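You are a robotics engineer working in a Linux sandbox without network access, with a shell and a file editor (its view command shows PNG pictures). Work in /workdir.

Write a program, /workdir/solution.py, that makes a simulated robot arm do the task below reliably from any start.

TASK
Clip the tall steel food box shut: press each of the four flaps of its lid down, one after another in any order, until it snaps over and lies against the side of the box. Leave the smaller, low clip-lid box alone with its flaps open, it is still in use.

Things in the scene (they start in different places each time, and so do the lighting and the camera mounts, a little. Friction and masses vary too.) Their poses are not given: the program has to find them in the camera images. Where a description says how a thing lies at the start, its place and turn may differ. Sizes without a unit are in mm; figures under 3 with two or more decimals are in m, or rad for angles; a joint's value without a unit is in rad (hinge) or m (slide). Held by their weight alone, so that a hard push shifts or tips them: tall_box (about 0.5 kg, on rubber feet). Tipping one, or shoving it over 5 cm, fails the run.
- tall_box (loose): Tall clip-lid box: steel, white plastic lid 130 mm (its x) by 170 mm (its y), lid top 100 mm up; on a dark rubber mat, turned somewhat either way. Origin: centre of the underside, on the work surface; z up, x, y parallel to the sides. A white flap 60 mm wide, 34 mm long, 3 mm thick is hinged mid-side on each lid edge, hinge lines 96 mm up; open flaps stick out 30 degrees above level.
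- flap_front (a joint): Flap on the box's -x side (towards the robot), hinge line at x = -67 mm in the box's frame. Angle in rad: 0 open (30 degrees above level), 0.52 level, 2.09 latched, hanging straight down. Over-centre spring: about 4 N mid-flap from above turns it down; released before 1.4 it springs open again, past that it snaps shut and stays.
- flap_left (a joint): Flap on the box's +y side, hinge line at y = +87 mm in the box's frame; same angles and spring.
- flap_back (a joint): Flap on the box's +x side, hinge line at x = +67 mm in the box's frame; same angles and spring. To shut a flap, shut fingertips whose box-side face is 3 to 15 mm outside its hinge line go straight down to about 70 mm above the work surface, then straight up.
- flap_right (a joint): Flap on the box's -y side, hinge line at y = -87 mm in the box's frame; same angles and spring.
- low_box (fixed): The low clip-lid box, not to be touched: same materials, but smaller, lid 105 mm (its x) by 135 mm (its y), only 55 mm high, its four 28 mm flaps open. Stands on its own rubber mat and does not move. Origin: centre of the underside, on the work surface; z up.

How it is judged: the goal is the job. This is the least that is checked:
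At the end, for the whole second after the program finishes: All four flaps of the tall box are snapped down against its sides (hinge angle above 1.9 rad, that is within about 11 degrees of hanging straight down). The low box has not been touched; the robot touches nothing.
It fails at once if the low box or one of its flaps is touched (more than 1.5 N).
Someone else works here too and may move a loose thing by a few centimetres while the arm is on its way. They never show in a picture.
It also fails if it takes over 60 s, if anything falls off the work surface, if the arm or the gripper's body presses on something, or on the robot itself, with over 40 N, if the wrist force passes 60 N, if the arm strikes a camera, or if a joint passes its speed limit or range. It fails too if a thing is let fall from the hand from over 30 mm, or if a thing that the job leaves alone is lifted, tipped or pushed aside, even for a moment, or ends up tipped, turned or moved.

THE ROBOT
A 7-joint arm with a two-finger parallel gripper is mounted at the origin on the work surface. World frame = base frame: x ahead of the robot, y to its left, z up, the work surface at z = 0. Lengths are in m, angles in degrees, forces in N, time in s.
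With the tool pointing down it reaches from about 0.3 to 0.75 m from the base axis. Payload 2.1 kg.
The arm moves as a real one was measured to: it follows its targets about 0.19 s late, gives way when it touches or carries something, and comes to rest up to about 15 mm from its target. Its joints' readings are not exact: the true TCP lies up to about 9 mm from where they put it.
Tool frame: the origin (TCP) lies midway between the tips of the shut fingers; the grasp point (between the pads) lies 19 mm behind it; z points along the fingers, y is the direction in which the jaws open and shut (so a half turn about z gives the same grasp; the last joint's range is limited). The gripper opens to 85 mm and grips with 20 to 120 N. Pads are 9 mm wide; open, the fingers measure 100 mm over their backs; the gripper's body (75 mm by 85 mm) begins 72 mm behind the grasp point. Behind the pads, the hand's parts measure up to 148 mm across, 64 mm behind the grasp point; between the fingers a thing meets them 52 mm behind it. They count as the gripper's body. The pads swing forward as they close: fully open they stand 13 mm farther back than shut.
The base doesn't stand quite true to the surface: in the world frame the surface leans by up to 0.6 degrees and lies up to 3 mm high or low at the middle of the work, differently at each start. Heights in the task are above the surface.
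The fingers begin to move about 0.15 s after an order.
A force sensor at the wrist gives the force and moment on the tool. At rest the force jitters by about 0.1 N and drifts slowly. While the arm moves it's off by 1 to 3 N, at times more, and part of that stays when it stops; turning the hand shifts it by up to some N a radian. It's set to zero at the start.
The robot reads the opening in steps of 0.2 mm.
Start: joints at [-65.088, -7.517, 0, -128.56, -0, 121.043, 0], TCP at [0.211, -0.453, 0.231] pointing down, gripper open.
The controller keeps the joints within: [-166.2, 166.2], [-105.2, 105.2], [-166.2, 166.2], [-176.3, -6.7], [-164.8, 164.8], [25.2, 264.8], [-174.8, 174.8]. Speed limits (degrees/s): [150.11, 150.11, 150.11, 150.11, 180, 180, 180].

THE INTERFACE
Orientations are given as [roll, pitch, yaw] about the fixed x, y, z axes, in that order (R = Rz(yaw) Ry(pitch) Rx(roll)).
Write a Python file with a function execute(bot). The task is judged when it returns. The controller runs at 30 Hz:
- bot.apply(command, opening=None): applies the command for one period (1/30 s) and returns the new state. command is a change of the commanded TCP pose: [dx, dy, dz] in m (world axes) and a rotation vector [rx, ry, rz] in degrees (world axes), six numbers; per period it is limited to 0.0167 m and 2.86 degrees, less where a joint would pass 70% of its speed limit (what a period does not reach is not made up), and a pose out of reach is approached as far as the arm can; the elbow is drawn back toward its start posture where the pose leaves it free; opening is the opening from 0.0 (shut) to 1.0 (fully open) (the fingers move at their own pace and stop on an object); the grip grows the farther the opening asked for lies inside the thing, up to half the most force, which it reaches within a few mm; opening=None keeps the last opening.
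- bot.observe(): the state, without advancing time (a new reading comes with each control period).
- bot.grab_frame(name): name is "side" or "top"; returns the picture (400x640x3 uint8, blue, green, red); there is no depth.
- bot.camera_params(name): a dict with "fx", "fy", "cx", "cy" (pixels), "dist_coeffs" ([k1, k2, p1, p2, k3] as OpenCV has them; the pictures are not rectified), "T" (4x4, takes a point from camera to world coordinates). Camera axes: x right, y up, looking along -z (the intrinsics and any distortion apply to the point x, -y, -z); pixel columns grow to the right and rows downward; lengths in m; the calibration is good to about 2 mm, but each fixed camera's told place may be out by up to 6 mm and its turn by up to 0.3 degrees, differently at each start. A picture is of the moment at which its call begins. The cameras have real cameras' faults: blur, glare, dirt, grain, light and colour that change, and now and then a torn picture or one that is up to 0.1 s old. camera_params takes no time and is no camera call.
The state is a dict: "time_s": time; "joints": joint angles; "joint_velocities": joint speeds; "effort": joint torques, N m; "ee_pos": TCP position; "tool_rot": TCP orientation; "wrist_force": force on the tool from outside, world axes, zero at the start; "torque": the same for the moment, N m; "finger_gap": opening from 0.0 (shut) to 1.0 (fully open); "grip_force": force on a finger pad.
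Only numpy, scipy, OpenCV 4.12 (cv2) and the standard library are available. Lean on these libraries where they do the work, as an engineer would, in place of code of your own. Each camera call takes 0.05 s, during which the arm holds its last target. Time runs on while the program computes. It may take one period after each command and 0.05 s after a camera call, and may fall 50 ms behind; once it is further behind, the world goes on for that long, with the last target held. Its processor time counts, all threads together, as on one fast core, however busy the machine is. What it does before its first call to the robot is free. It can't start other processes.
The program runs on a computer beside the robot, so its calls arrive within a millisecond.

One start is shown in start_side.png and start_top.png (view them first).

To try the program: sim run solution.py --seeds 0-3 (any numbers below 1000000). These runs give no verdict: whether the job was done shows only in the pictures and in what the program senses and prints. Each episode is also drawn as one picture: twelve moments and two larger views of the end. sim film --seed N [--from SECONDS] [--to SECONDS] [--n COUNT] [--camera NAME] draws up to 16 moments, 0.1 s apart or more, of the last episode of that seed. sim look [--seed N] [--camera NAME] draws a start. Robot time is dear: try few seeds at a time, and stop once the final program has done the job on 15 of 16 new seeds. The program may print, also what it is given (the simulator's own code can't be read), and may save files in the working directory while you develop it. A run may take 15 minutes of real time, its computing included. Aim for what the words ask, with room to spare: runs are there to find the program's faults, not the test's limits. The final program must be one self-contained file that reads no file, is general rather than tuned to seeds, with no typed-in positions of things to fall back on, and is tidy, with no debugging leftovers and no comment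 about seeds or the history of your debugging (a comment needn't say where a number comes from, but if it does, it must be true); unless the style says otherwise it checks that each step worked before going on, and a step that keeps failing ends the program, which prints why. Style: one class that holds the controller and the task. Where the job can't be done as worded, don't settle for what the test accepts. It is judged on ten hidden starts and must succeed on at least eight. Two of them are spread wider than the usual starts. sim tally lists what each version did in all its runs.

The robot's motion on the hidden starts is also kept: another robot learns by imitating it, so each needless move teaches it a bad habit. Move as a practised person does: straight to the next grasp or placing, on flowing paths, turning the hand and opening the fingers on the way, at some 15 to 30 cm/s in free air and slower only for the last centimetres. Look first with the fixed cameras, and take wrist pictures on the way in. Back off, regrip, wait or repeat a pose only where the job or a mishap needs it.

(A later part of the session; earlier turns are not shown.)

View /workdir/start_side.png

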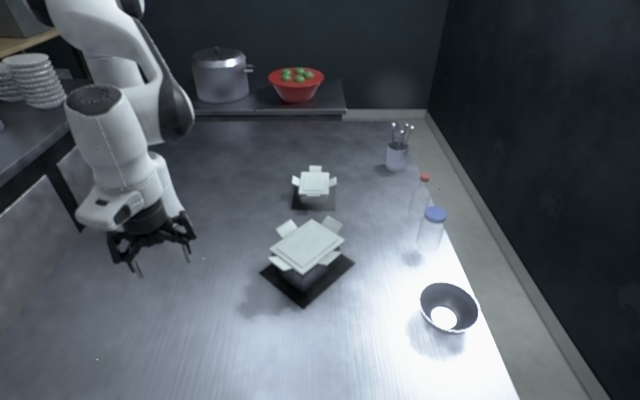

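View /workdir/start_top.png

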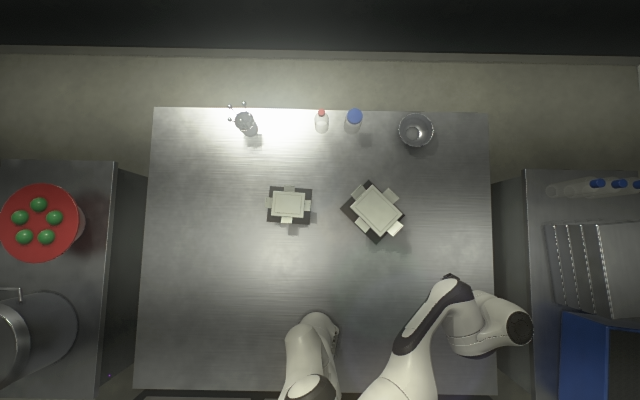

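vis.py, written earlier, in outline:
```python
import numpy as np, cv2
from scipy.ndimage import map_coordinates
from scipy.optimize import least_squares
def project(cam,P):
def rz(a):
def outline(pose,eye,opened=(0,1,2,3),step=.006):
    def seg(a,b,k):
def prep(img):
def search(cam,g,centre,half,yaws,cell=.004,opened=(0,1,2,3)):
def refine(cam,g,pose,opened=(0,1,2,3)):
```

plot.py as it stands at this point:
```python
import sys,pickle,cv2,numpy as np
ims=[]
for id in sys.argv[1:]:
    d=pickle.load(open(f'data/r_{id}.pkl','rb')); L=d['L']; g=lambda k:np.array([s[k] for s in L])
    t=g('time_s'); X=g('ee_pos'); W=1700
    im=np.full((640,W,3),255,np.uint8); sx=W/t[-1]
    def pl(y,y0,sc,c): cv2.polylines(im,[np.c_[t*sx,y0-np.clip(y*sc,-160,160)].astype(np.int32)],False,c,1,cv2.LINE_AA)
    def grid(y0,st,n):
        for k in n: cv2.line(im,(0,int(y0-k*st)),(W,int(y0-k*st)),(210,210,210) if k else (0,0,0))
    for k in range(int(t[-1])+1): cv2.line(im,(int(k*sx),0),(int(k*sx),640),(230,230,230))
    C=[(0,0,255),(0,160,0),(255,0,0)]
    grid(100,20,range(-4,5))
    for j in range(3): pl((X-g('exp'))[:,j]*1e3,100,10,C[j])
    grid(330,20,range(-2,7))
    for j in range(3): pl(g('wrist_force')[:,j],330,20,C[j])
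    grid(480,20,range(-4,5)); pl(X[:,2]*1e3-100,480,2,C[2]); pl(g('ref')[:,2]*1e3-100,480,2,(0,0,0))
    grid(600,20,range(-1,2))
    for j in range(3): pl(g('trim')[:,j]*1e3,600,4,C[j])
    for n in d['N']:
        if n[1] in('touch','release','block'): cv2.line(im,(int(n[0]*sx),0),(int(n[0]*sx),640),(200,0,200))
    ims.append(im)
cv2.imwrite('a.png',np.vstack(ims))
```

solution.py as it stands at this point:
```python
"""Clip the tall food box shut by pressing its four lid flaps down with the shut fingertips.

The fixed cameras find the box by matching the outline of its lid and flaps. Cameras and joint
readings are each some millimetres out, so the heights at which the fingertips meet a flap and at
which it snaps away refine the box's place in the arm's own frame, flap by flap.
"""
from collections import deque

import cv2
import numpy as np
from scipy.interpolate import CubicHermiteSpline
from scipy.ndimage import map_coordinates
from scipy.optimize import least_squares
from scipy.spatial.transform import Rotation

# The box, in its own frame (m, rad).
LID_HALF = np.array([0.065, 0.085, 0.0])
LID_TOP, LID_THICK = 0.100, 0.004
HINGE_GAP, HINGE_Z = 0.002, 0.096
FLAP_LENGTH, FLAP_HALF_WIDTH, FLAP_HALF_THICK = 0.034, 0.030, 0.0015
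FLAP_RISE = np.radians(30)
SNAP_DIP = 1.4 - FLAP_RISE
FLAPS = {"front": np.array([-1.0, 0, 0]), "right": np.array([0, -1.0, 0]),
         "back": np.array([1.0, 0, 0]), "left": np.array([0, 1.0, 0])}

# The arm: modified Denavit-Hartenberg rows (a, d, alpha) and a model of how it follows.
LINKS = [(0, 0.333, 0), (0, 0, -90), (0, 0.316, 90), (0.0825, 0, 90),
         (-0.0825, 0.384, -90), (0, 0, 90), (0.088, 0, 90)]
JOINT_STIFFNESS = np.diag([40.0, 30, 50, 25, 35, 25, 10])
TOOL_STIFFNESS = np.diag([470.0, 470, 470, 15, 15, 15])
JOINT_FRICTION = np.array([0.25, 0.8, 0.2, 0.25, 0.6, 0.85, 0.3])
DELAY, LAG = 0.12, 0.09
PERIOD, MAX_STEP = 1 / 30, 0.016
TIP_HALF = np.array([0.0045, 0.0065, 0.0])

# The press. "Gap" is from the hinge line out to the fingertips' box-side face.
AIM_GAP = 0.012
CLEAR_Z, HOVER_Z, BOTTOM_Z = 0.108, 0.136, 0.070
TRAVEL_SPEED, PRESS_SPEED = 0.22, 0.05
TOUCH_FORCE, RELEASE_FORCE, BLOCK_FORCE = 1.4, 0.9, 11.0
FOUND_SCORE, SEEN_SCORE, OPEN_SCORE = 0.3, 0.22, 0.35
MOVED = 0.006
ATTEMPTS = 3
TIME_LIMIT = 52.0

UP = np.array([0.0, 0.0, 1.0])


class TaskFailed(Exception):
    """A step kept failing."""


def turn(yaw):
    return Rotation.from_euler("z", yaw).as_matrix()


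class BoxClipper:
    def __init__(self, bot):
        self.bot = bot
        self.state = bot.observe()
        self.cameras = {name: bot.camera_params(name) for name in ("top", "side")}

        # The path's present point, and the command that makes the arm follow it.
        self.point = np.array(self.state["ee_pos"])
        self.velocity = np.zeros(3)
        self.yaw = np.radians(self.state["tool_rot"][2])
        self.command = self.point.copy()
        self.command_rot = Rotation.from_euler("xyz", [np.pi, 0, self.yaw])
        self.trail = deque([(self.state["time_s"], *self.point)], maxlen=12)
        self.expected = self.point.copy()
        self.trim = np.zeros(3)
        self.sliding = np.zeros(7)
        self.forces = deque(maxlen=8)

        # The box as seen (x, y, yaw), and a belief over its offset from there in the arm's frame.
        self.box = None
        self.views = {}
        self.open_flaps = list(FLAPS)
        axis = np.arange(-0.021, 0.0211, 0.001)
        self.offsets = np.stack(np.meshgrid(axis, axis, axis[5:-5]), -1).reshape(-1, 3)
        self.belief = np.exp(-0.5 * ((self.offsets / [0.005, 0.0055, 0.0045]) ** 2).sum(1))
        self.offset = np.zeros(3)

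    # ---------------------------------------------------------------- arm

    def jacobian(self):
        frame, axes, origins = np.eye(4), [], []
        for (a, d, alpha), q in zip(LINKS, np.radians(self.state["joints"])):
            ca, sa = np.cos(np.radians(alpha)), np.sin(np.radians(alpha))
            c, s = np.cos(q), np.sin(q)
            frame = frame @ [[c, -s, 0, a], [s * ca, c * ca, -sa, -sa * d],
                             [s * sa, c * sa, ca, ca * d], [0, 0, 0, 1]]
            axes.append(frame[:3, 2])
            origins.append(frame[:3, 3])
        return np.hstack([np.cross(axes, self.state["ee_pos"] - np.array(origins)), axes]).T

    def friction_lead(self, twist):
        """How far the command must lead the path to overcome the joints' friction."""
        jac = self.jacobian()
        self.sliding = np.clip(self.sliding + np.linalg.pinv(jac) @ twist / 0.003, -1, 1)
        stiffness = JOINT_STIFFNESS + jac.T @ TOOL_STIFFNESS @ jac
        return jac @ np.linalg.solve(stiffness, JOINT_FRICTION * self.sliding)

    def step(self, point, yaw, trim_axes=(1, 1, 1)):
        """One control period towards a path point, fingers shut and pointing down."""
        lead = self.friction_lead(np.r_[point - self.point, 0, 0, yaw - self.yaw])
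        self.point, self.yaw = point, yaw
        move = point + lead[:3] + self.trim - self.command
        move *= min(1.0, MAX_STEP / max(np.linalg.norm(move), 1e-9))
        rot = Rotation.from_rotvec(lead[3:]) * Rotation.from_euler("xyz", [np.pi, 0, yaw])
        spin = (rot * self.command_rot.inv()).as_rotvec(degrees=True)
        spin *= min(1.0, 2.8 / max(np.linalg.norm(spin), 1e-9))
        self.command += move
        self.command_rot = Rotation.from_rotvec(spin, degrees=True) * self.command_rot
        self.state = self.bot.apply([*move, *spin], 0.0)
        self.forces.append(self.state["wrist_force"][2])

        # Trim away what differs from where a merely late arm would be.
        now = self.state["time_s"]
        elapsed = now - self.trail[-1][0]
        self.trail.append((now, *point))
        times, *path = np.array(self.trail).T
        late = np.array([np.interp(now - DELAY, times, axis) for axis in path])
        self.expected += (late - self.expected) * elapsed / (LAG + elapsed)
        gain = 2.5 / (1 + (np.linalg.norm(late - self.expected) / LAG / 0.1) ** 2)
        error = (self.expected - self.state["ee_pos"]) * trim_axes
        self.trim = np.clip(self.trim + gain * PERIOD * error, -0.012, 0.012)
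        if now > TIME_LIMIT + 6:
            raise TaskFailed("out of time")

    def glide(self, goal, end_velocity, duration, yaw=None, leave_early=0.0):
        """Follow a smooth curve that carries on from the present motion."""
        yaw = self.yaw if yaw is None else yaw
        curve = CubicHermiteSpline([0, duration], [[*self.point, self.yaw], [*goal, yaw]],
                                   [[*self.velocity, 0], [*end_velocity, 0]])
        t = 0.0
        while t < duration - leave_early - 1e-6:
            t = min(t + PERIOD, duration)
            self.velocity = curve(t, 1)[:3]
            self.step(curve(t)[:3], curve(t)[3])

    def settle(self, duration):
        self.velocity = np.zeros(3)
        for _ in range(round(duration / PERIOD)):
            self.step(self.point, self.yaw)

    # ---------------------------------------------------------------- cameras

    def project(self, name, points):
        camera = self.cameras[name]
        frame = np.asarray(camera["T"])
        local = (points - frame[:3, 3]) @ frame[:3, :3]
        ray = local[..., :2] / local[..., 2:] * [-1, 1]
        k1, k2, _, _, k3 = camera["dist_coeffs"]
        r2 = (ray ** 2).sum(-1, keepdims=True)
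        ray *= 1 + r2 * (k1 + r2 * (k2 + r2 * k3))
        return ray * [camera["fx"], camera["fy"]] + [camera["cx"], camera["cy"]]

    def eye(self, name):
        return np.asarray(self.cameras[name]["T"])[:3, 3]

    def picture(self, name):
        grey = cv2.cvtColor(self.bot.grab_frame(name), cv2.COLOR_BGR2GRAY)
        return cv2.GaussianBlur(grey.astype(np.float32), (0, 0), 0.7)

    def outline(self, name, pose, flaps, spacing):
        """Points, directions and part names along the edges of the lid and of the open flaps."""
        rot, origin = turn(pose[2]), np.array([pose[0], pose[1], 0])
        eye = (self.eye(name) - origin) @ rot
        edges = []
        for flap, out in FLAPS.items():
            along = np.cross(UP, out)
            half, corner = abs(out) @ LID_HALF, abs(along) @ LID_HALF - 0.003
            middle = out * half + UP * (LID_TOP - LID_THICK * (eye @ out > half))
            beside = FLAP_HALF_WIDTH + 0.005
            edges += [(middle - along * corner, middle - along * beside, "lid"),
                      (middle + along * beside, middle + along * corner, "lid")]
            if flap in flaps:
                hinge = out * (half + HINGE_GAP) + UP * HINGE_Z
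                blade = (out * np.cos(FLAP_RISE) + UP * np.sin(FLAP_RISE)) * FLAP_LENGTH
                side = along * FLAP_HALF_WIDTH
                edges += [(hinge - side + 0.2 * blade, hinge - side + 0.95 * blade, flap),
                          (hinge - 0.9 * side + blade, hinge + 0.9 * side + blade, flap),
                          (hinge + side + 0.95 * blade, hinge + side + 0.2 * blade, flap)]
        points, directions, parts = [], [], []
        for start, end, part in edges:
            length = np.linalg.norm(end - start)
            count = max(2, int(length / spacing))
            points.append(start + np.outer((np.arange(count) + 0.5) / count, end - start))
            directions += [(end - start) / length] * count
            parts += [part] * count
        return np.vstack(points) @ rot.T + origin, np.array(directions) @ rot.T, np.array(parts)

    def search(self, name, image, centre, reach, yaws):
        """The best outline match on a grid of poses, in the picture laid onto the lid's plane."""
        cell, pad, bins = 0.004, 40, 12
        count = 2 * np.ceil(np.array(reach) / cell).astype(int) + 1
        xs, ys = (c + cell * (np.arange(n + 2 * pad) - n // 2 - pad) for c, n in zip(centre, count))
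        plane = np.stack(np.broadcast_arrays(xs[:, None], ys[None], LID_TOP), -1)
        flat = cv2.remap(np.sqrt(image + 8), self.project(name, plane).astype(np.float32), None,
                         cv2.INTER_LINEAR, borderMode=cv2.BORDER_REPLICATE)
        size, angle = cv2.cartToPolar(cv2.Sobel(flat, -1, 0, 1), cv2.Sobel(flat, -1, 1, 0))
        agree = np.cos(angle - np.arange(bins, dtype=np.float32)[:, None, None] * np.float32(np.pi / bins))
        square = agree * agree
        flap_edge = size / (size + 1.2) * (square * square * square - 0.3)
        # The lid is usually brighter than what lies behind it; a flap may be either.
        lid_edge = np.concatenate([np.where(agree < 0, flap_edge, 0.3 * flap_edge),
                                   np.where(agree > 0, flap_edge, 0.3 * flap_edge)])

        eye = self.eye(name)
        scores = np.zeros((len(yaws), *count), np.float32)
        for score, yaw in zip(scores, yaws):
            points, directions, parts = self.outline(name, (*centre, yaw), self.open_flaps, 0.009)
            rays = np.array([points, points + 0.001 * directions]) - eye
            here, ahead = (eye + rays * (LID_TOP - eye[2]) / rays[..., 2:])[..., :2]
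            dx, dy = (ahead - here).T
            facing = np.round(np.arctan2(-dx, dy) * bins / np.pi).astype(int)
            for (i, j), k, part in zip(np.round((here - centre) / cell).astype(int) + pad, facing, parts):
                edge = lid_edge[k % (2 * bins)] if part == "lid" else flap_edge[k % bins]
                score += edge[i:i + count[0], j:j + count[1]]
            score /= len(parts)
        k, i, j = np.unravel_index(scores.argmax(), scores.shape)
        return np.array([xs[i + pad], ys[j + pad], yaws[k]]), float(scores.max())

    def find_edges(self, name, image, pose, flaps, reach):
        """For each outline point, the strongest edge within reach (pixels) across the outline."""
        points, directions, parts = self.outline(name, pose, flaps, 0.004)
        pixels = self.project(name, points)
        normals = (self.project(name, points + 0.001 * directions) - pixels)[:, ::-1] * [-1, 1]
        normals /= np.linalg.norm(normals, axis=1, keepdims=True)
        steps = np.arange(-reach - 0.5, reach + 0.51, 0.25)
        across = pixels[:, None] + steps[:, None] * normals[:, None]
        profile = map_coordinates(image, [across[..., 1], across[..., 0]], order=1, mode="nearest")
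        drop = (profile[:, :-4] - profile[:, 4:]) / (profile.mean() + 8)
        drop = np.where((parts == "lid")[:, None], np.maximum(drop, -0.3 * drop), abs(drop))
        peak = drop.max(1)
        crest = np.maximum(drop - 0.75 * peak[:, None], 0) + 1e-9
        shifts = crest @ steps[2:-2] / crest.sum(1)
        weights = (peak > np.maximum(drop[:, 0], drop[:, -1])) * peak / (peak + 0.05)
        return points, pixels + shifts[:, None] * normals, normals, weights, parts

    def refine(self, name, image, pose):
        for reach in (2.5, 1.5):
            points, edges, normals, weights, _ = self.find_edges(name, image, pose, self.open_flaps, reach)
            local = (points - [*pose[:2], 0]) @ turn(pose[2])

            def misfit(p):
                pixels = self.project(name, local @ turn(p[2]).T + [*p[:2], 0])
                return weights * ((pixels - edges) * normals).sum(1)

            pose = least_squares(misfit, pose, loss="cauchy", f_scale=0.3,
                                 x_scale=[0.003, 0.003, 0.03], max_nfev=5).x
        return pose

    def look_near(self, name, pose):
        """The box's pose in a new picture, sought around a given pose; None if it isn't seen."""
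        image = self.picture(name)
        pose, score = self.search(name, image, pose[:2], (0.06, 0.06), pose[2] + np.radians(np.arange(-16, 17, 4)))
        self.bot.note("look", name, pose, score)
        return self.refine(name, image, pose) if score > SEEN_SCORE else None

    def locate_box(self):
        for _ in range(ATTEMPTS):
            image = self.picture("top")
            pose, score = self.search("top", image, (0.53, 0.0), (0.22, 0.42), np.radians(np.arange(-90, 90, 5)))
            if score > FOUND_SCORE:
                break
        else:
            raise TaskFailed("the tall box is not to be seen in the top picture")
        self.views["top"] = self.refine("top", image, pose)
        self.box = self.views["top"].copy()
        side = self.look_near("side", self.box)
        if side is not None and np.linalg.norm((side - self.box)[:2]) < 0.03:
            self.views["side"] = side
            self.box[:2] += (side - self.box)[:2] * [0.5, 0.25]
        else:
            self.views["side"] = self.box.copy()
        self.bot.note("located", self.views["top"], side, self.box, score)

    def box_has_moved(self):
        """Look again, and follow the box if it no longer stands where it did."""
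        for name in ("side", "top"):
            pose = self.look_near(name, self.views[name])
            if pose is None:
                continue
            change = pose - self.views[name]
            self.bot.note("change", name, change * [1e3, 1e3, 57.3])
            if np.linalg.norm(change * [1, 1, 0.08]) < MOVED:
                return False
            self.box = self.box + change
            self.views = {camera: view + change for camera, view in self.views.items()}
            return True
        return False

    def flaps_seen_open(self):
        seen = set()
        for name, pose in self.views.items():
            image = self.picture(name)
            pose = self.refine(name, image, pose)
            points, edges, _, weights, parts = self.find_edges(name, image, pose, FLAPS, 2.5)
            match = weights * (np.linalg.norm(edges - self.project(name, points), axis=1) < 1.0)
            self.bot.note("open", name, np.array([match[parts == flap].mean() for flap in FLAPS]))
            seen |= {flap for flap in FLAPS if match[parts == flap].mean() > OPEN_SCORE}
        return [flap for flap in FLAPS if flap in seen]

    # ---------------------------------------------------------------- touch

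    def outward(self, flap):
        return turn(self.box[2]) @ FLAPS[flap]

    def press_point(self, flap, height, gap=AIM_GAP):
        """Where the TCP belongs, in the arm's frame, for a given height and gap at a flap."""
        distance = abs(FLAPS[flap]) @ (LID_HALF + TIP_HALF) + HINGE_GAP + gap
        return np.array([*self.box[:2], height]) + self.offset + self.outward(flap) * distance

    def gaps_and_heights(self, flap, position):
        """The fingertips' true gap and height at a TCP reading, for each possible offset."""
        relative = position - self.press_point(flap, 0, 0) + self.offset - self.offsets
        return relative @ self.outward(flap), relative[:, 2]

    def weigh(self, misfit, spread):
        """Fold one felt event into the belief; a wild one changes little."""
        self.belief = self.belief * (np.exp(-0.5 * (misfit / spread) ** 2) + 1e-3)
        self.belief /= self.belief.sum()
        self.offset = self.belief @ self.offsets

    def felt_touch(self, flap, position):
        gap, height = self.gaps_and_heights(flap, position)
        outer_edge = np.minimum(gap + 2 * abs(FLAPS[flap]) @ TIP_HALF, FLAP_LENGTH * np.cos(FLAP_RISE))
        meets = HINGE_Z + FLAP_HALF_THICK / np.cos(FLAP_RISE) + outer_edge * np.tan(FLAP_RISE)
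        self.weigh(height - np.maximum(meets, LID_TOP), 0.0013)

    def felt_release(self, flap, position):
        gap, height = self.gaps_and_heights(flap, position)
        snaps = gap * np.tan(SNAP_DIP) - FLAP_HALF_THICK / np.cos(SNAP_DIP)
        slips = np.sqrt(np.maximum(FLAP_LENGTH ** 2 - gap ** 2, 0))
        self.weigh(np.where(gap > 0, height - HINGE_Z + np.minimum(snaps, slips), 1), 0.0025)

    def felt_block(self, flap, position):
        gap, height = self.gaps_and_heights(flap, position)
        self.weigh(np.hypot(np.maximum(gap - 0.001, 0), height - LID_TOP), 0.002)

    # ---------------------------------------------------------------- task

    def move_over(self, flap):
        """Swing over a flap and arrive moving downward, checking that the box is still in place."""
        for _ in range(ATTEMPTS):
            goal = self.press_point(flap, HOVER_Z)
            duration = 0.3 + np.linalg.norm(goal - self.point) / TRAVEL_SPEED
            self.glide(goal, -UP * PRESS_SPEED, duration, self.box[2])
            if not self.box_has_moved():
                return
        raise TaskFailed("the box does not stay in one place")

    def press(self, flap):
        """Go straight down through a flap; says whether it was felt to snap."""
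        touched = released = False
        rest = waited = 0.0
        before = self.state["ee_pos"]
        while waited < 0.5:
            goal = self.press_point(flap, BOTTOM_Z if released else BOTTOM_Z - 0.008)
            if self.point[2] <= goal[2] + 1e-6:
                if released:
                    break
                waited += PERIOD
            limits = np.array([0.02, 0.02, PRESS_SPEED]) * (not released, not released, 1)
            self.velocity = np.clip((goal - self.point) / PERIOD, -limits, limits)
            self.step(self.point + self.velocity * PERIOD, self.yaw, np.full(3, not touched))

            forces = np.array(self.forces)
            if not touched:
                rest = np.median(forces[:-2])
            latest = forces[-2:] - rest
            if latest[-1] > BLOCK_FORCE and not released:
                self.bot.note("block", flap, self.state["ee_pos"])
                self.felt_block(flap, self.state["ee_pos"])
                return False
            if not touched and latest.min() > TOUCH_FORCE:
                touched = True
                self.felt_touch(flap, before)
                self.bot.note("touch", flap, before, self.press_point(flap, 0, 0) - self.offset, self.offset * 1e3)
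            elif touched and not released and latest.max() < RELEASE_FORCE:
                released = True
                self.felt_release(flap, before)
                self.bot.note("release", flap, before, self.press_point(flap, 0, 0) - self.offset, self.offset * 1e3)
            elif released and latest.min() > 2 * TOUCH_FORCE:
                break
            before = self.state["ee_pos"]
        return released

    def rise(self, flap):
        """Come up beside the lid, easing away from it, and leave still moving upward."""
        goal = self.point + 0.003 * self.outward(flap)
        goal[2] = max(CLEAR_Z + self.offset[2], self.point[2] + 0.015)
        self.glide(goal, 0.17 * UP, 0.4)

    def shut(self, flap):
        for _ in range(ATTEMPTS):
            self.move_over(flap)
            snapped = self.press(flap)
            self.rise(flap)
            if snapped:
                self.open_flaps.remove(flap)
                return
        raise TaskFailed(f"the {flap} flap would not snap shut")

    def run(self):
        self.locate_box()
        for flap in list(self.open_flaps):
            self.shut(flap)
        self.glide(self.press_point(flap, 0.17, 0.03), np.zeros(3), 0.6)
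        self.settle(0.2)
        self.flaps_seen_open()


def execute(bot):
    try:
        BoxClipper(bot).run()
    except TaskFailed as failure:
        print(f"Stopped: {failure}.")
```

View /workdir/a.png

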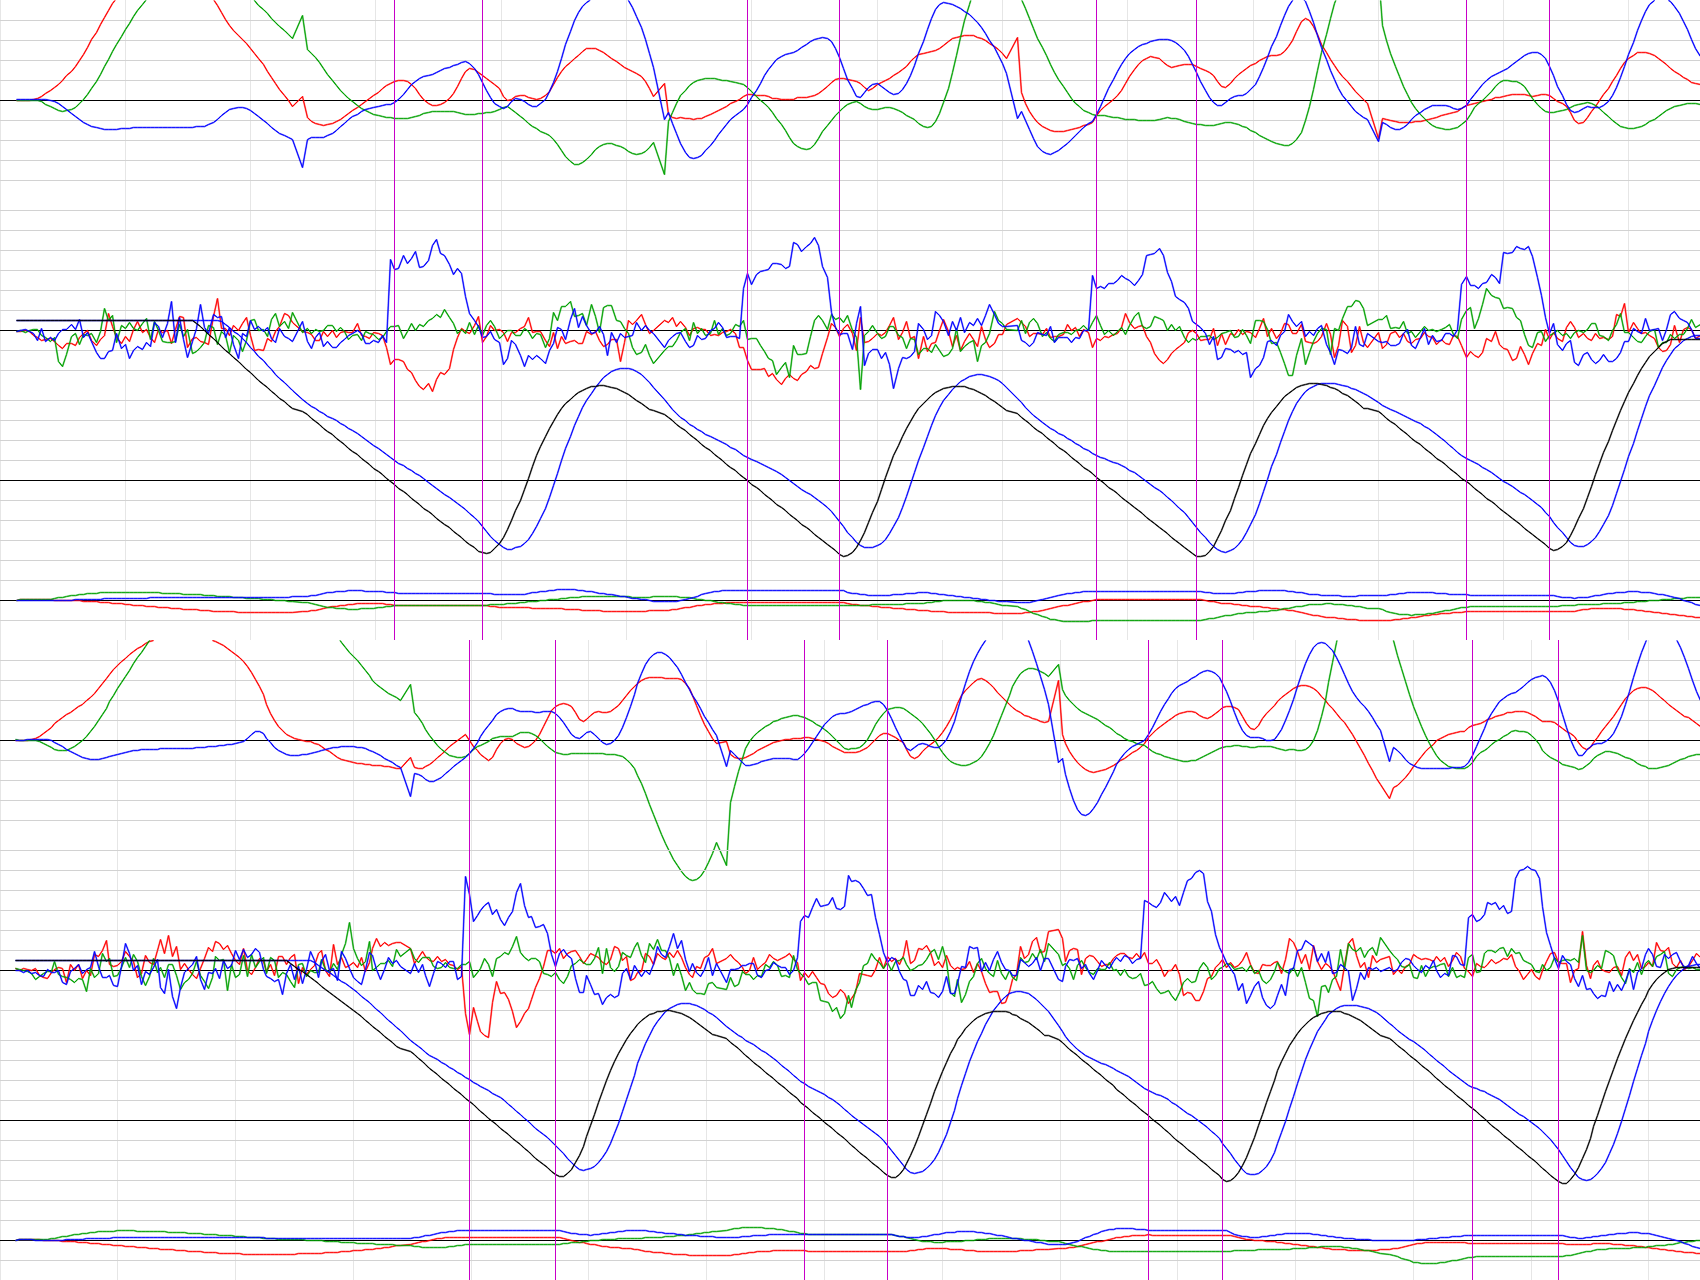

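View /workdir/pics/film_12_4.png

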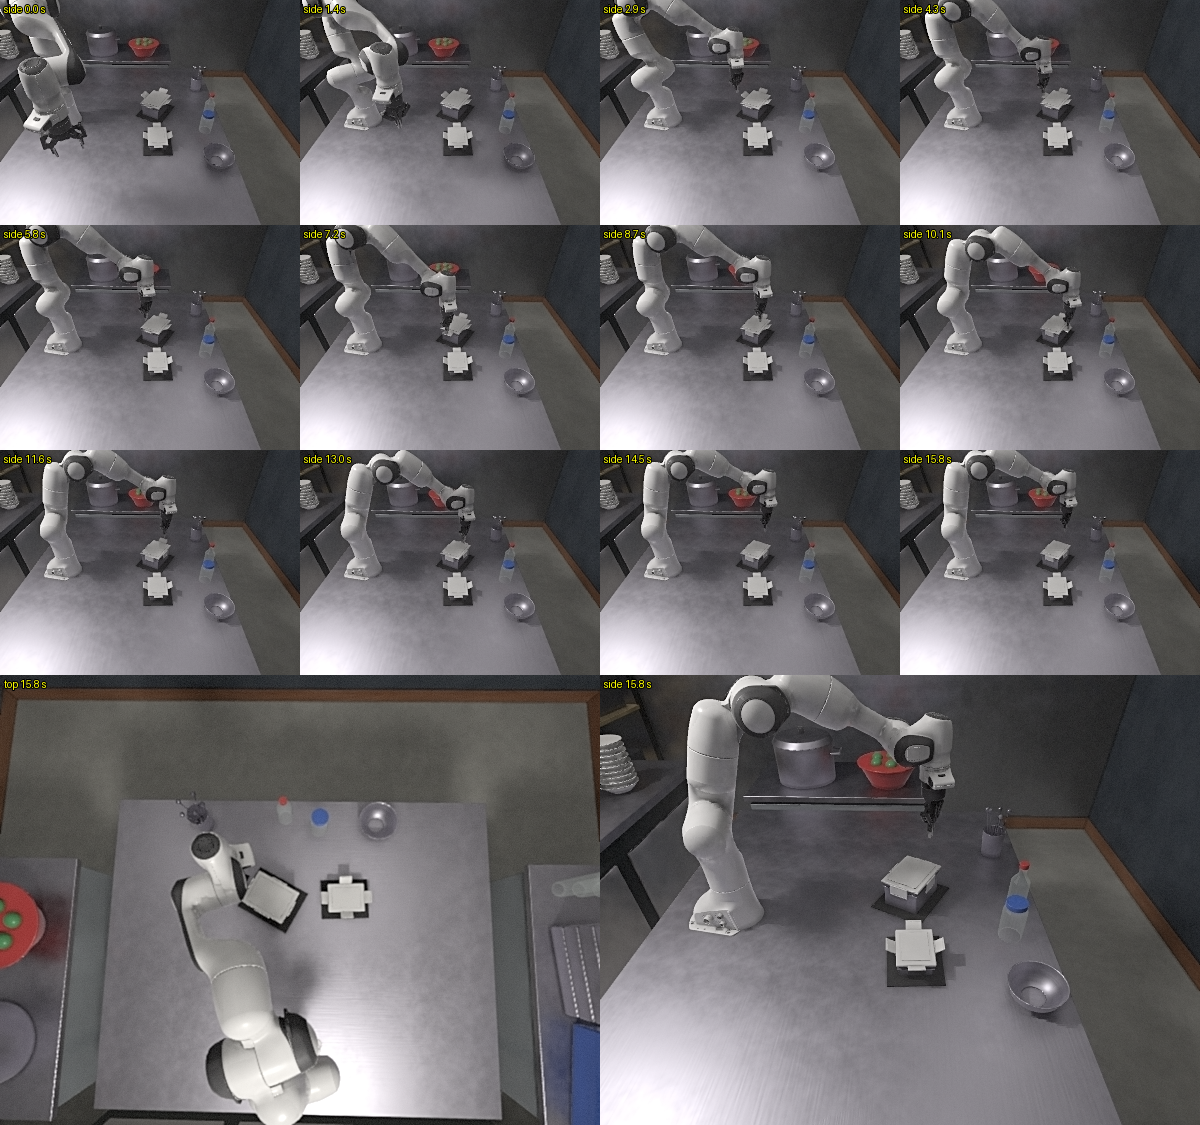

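```bash
cd /workdir; sed -i 's/DELAY, LAG = 0.12, 0.09/DELAY, LAG = 0.085, 0.09/; s/= 0.108, 0.136, 0.070/= 0.106, 0.130, 0.072/; s/0.17 \* UP, 0.4)/0.15 * UP, 0.37)/' solution.py; cat solution.py wrap.py > dev.py; sim run dev.py --seeds 0-2;  sim run dev.py --seeds 5-7
```

```text
seed 0: ran (15.73 s)
  peaks (forces smoothed over 0.04 s; joint_speed as a share of its limit): {'wrist_N': 20.18, 'joint_speed': 0.32}
  printed:
    4136969
    0.00 look side [ 0.594  0.202 -0.301] 0.4668276011943817
    0.00 located [ 0.602  0.194 -0.301] [ 0.595  0.197 -0.292] [ 0.598  0.195 -0.301] 0.47829708456993103
    3.80 look side [ 0.595  0.201 -0.292] 0.3818718194961548
    3.80 change side [0.048 0.045 0.086]
    4.18 touch front gap 11.7 z 121.2 off [ 4.6 -1.7  7.8] final gap 16.9
    4.98 release front gap 3.5 z 90.8 off [ 7.1 -2.7  6.2] final gap 8.7
    6.35 look side [ 0.595  0.201 -0.292] 0.3912850022315979
    6.35 change side [-0.722 -1.25   0.495]
    7.03 touch right gap 8.5 z 116.2 off [ 7.3 -2.9  6.4] final gap 5.9
    7.70 release right gap 8.7 z 94.4 off [ 7.4 -2.6  6.4] final gap 6.1
    9.03 look side [ 0.595  0.201 -0.292] 0.45790812373161316
    9.03 change side [1.217 1.936 0.053]
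    9.58 touch back gap 17.7 z 118.7 off [ 5.7 -2.3  7.2] final gap 12.5
    10.48 release back gap 22.5 z 81.8 off [ 4.9 -2.   6.9] final gap 17.3
    11.82 look side [ 0.595  0.201 -0.292] 0.46729615330696106
    11.82 change side [ 0.255  1.597 -0.051]
    12.40 touch left gap 10.1 z 122.0 off [ 4.3 -3.7  7.6] final gap 12.7
    13.13 release left gap 8.7 z 91.1 off [ 4.2 -4.   7.5] final gap 11.3
    14.33 open top [0.254 0.072 0.101 0.217]
    14.33 open side [0.052 0.828 0.05  0.085]
seed 1: ran (15.65 s)
  peaks (forces smoothed over 0.04 s; joint_speed as a share of its limit): {'wrist_N': 14.29, 'joint_speed': 0.32}
  printed:
    4062576
    0.00 look side [ 0.515 -0.281  0.387] 0.48658880591392517
    0.00 located [ 0.511 -0.269  0.387] [ 0.517 -0.284  0.385] [ 0.514 -0.273  0.387] 0.4865051805973053
    1.73 look side [ 0.517 -0.284  0.385] 0.484045147895813
    1.73 change side [ 0.217 -0.161  0.322]
    2.32 touch front gap 11.1 z 114.6 off [2.3 1.1 3.5] final gap 12.6
    3.02 release front gap 7.8 z 85.5 off [4.  2.  2.3] final gap 9.3
    4.38 look side [ 0.517 -0.284  0.385] 0.4033639132976532
    4.38 change side [ 0.237  0.941 -0.537]
    5.13 touch right gap 12.7 z 109.9 off [ 6.7 -4.2  1.7] final gap -0.1
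    5.47 block right [ 0.56  -0.372  0.102]
    6.30 look side [ 0.517 -0.284  0.385] 0.2476339489221573
    6.30 change side [ 0.814  0.18  -0.16 ]
    6.75 touch right gap 29.4 z 119.4 off [ 8.2 -9.4  3.5] final gap 16.6
    7.58 release right gap 26.0 z 85.9 off [ 8.3 -9.7  3.5] final gap 13.1
    8.92 look side [ 0.517 -0.284  0.385] 0.514301061630249
    8.92 change side [-0.553  0.593 -0.269]
    9.60 touch back gap 14.3 z 114.1 off [  7.6 -10.1   3.8] final gap 12.8
    10.33 release back gap 13.6 z 80.3 off [  5.9 -10.6   3.4] final gap 12.1
    11.70 look side [ 0.517 -0.28   0.385] 0.41360023617744446
    11.70 change side [-0.18   0.49  -0.266]
    12.32 touch left gap 1.8 z 118.3 off [  6.2 -11.1   3.7] final gap 14.7
    13.05 release left gap 1.3 z 83.6 off [  6.3 -11.3   3.6] final gap 14.1
    14.25 open top [0.058 0.022 0.297 0.184]
    14.25 open side [0.1   0.087 0.076 0.067]
seed 2: ran (15.73 s)
  peaks (forces smoothed over 0.04 s; joint_speed as a share of its limit): {'wrist_N': 6.31, 'joint_speed': 0.27}
  printed:
    4052187
    0.00 look side [ 0.48   0.269 -0.227] 0.3040061295032501
    0.00 located [ 0.484  0.261 -0.227] [ 0.481  0.265 -0.223] [ 0.483  0.262 -0.227] 0.38305291533470154
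    3.90 look side [ 0.481  0.261 -0.223] 0.2738287150859833
    3.90 change side [-0.17  -0.826  0.103]
    4.48 touch front gap 10.1 z 114.5 off [ 2.7 -0.7  3.8] final gap 11.0
    5.12 release front gap 7.2 z 89.5 off [ 3.  -0.8  3.6] final gap 8.1
    6.45 look side [ 0.481  0.269 -0.223] 0.2679080069065094
    6.45 change side [-0.812 -2.448  0.417]
    7.10 touch right gap 10.7 z 114.4 off [ 2.9 -1.4  3.5] final gap 8.4
    7.73 release right gap 10.2 z 90.4 off [ 2.9 -1.5  3.5] final gap 7.9
    9.07 look side [ 0.481  0.269 -0.223] 0.29323598742485046
    9.07 change side [ 0.058  1.058 -0.171]
    9.65 touch back gap 13.9 z 116.2 off [ 1.4 -1.4  4.4] final gap 13.0
    10.48 release back gap 16.7 z 81.3 off [ 0.7 -1.1  4.1] final gap 15.8
    11.82 look side [ 0.477  0.269 -0.223] 0.32403814792633057
    11.82 change side [-0.343  0.331  0.038]
    12.40 touch left gap 9.1 z 118.6 off [ 0.3 -2.7  4.7] final gap 11.4
    13.13 release left gap 10.9 z 88.1 off [ 0.4 -2.5  4.8] final gap 13.2
    14.33 open top [0.208 0.138 0.124 0.282]
    14.33 open side [0.17  0.669 0.07  0.041]
seed 0 drawn, picture: /workdir/pics/film_15_0.png
seed 1 drawn, picture: /workdir/pics/film_15_1.png
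seed 2 drawn, picture: /workdir/pics/film_15_2.png
3 run
seed 5: ran (15.48 s)
  peaks (forces smoothed over 0.04 s; joint_speed as a share of its limit): {'wrist_N': 5.64, 'joint_speed': 0.18}
  printed:
    4061608
    0.00 look side [ 0.503 -0.195 -0.482] 0.32249486446380615
    0.00 located [ 0.503 -0.191 -0.482] [ 0.503 -0.195 -0.47 ] [ 0.503 -0.192 -0.482] 0.49539458751678467
    2.17 look side [ 0.503 -0.195 -0.47 ] 0.31892406940460205
    2.17 change side [-0.254 -0.247 -0.055]
    2.72 touch front gap 12.3 z 116.2 off [ 2.6 -1.6  4.2] final gap 19.4
    3.45 release front gap 5.5 z 83.3 off [ 6.5 -4.1  1.7] final gap 12.7
    4.82 look side [ 0.503 -0.191 -0.47 ] 0.35678425431251526
    4.82 change side [-0.79   0.008  0.374]
    5.50 touch right gap 13.0 z 111.8 off [ 5.2 -6.7  1.4] final gap 11.7
    6.23 release right gap 14.3 z 80.5 off [ 6.6 -4.1  0.5] final gap 13.0
    7.60 look side [ 0.503 -0.243 -0.54 ] 0.22762301564216614
    7.60 change side [  2.079 -48.701  -3.349]
    8.22 look side [ 0.493 -0.256 -0.389] 0.20113693177700043
    8.22 look top [ 0.505 -0.192 -0.471] 0.2549094557762146
    8.22 change top [-1.813 48.776  3.501]
    8.88 look side [ 0.503 -0.191 -0.468] 0.23125743865966797
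    8.88 change side [ 1.536  4.455 -0.306]
    9.60 touch back gap 18.1 z 109.4 off [ 6.6 -4.1  0.4] final gap 11.0
    10.27 release back gap 19.5 z 81.9 off [ 6.1 -3.7  0.2] final gap 12.3
    11.60 look side [ 0.503 -0.191 -0.468] 0.22152626514434814
    11.60 change side [-0.412  2.709  0.436]
    12.25 touch left gap 9.4 z 113.1 off [ 5.7 -4.6  0.5] final gap 10.8
    12.88 release left gap 9.1 z 86.6 off [ 5.7 -4.5  0.6] final gap 10.5
    14.08 open top [0.442 0.181 0.174 0.247]
    14.08 open side [0.    0.218 0.104 0.091]
seed 6: ran (14.97 s)
  peaks (forces smoothed over 0.04 s; joint_speed as a share of its limit): {'wrist_N': 6.55, 'joint_speed': 0.19}
  printed:
    4419046
    0.00 look side [0.555 0.072 0.004] 0.5164932012557983
    0.00 located [0.551 0.064 0.004] [0.556 0.074 0.   ] [0.553 0.067 0.004] 0.5830056667327881
    3.10 look side [0.556 0.074 0.   ] 0.4680424928665161
    3.10 change side [ 0.31  -0.283  0.067]
    3.55 touch front gap 10.5 z 119.9 off [4.8 0.  7.3] final gap 18.7
    4.28 release front gap 3.8 z 89.6 off [7.7 0.  5.6] final gap 12.0
    5.65 look side [0.556 0.07  0.   ] 0.4351681172847748
    5.65 change side [ 0.137 -0.941  0.316]
    6.33 touch right gap 10.5 z 115.9 off [ 7.9 -1.4  5.6] final gap 8.2
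    7.00 release right gap 12.3 z 90.2 off [ 7.9 -1.1  5.5] final gap 10.0
    8.33 look side [0.556 0.074 0.   ] 0.5532941222190857
    8.33 change side [0.338 0.094 0.127]
    8.98 touch back gap 19.6 z 116.4 off [ 7.4 -1.2  5.8] final gap 11.4
    9.68 release back gap 23.5 z 88.3 off [ 8.1 -1.3  6. ] final gap 15.4
    11.02 look side [0.556 0.074 0.   ] 0.563164234161377
    11.02 change side [0.174 0.138 0.127]
    11.70 touch left gap 8.1 z 117.0 off [ 8.1 -1.4  6.1] final gap 10.4
    12.37 release left gap 8.6 z 88.5 off [ 8.1 -2.3  5.9] final gap 10.9
    13.57 open top [0.175 0.16  0.179 0.298]
    13.57 open side [0.122 0.45  0.041 0.065]
seed 7: ran (14.47 s)
  peaks (forces smoothed over 0.04 s; joint_speed as a share of its limit): {'wrist_N': 6.07, 'joint_speed': 0.21}
  printed:
    3870387
    0.00 look side [ 0.51  -0.046  0.012] 0.4860263466835022
    0.00 located [ 0.514 -0.05   0.012] [ 0.511 -0.045  0.019] [ 0.513 -0.049  0.012] 0.5085634589195251
    2.57 look side [ 0.511 -0.045  0.019] 0.49066004157066345
    2.57 change side [0.404 0.639 0.05 ]
    3.05 touch front gap 11.0 z 119.0 off [4.4 0.1 6.6] final gap 20.0
    3.82 release front gap 4.0 z 85.2 off [9.3 0.1 3.9] final gap 13.0
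    5.18 look side [ 0.511 -0.045  0.019] 0.48066267371177673
    5.18 change side [1.278 0.27  0.095]
    5.87 touch right gap 11.8 z 114.2 off [ 9.4 -2.3  3.8] final gap 9.5
    6.57 release right gap 14.7 z 85.4 off [ 9.4 -1.4  3.5] final gap 12.3
    7.93 look side [ 0.511 -0.045  0.019] 0.48815056681632996
    7.93 change side [1.624 1.589 0.524]
    8.55 touch back gap 20.5 z 116.4 off [ 7.9 -1.7  4.3] final gap 11.5
    9.25 release back gap 24.1 z 87.9 off [ 9.  -1.8  4.6] final gap 15.1
    10.58 look side [ 0.511 -0.045  0.019] 0.4616526961326599
    10.58 change side [1.243 0.606 0.075]
    11.23 touch left gap 8.3 z 117.2 off [ 9.1 -2.4  4.9] final gap 10.7
    11.87 release left gap 8.8 z 90.7 off [ 9.1 -2.2  4.9] final gap 11.1
    13.07 open top [0.518 0.148 0.2   0.049]
    13.07 open side [0.054 0.302 0.023 0.068]
seed 5 drawn, picture: /workdir/pics/film_18_5.png
seed 6 drawn, picture: /workdir/pics/film_18_6.png
seed 7 drawn, picture: /workdir/pics/film_18_7.png
3 run
```

```bash
cd /workdir; python3 plot.py 4136969 4062576; cat > ends.py <<'E'
import sys,pickle,cv2,numpy as np
from vis import project
T=[]
for id in sys.argv[1:]:
    d=pickle.load(open(f'data/r_{id}.pkl','rb'))
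    for n in('top','side'):
        im=[f[2] for f in d['F'] if f[0]==n][-1]; c=project(d['cams'][n],[*d['views'][n][:2],.09]).astype(int)
        v=cv2.resize(im[c[1]-50:c[1]+50,c[0]-55:c[0]+55],None,fx=4,fy=4,interpolation=cv2.INTER_CUBIC)
        v=cv2.normalize(v,None,0,255,cv2.NORM_MINMAX); cv2.putText(v,id,(5,20),0,.6,(0,255,255),2); T.append(v)
while len(T)%4: T.append(T[0]*0)
cv2.imwrite('b.png',np.vstack([np.hstack(T[i:i+4]) for i in range(0,len(T),4)]))
E
python3 ends.py 4136969 4062576 4052187 4080843 4043573 4061608 4419046 3870387
```

View /workdir/a.png

View /workdir/b.png

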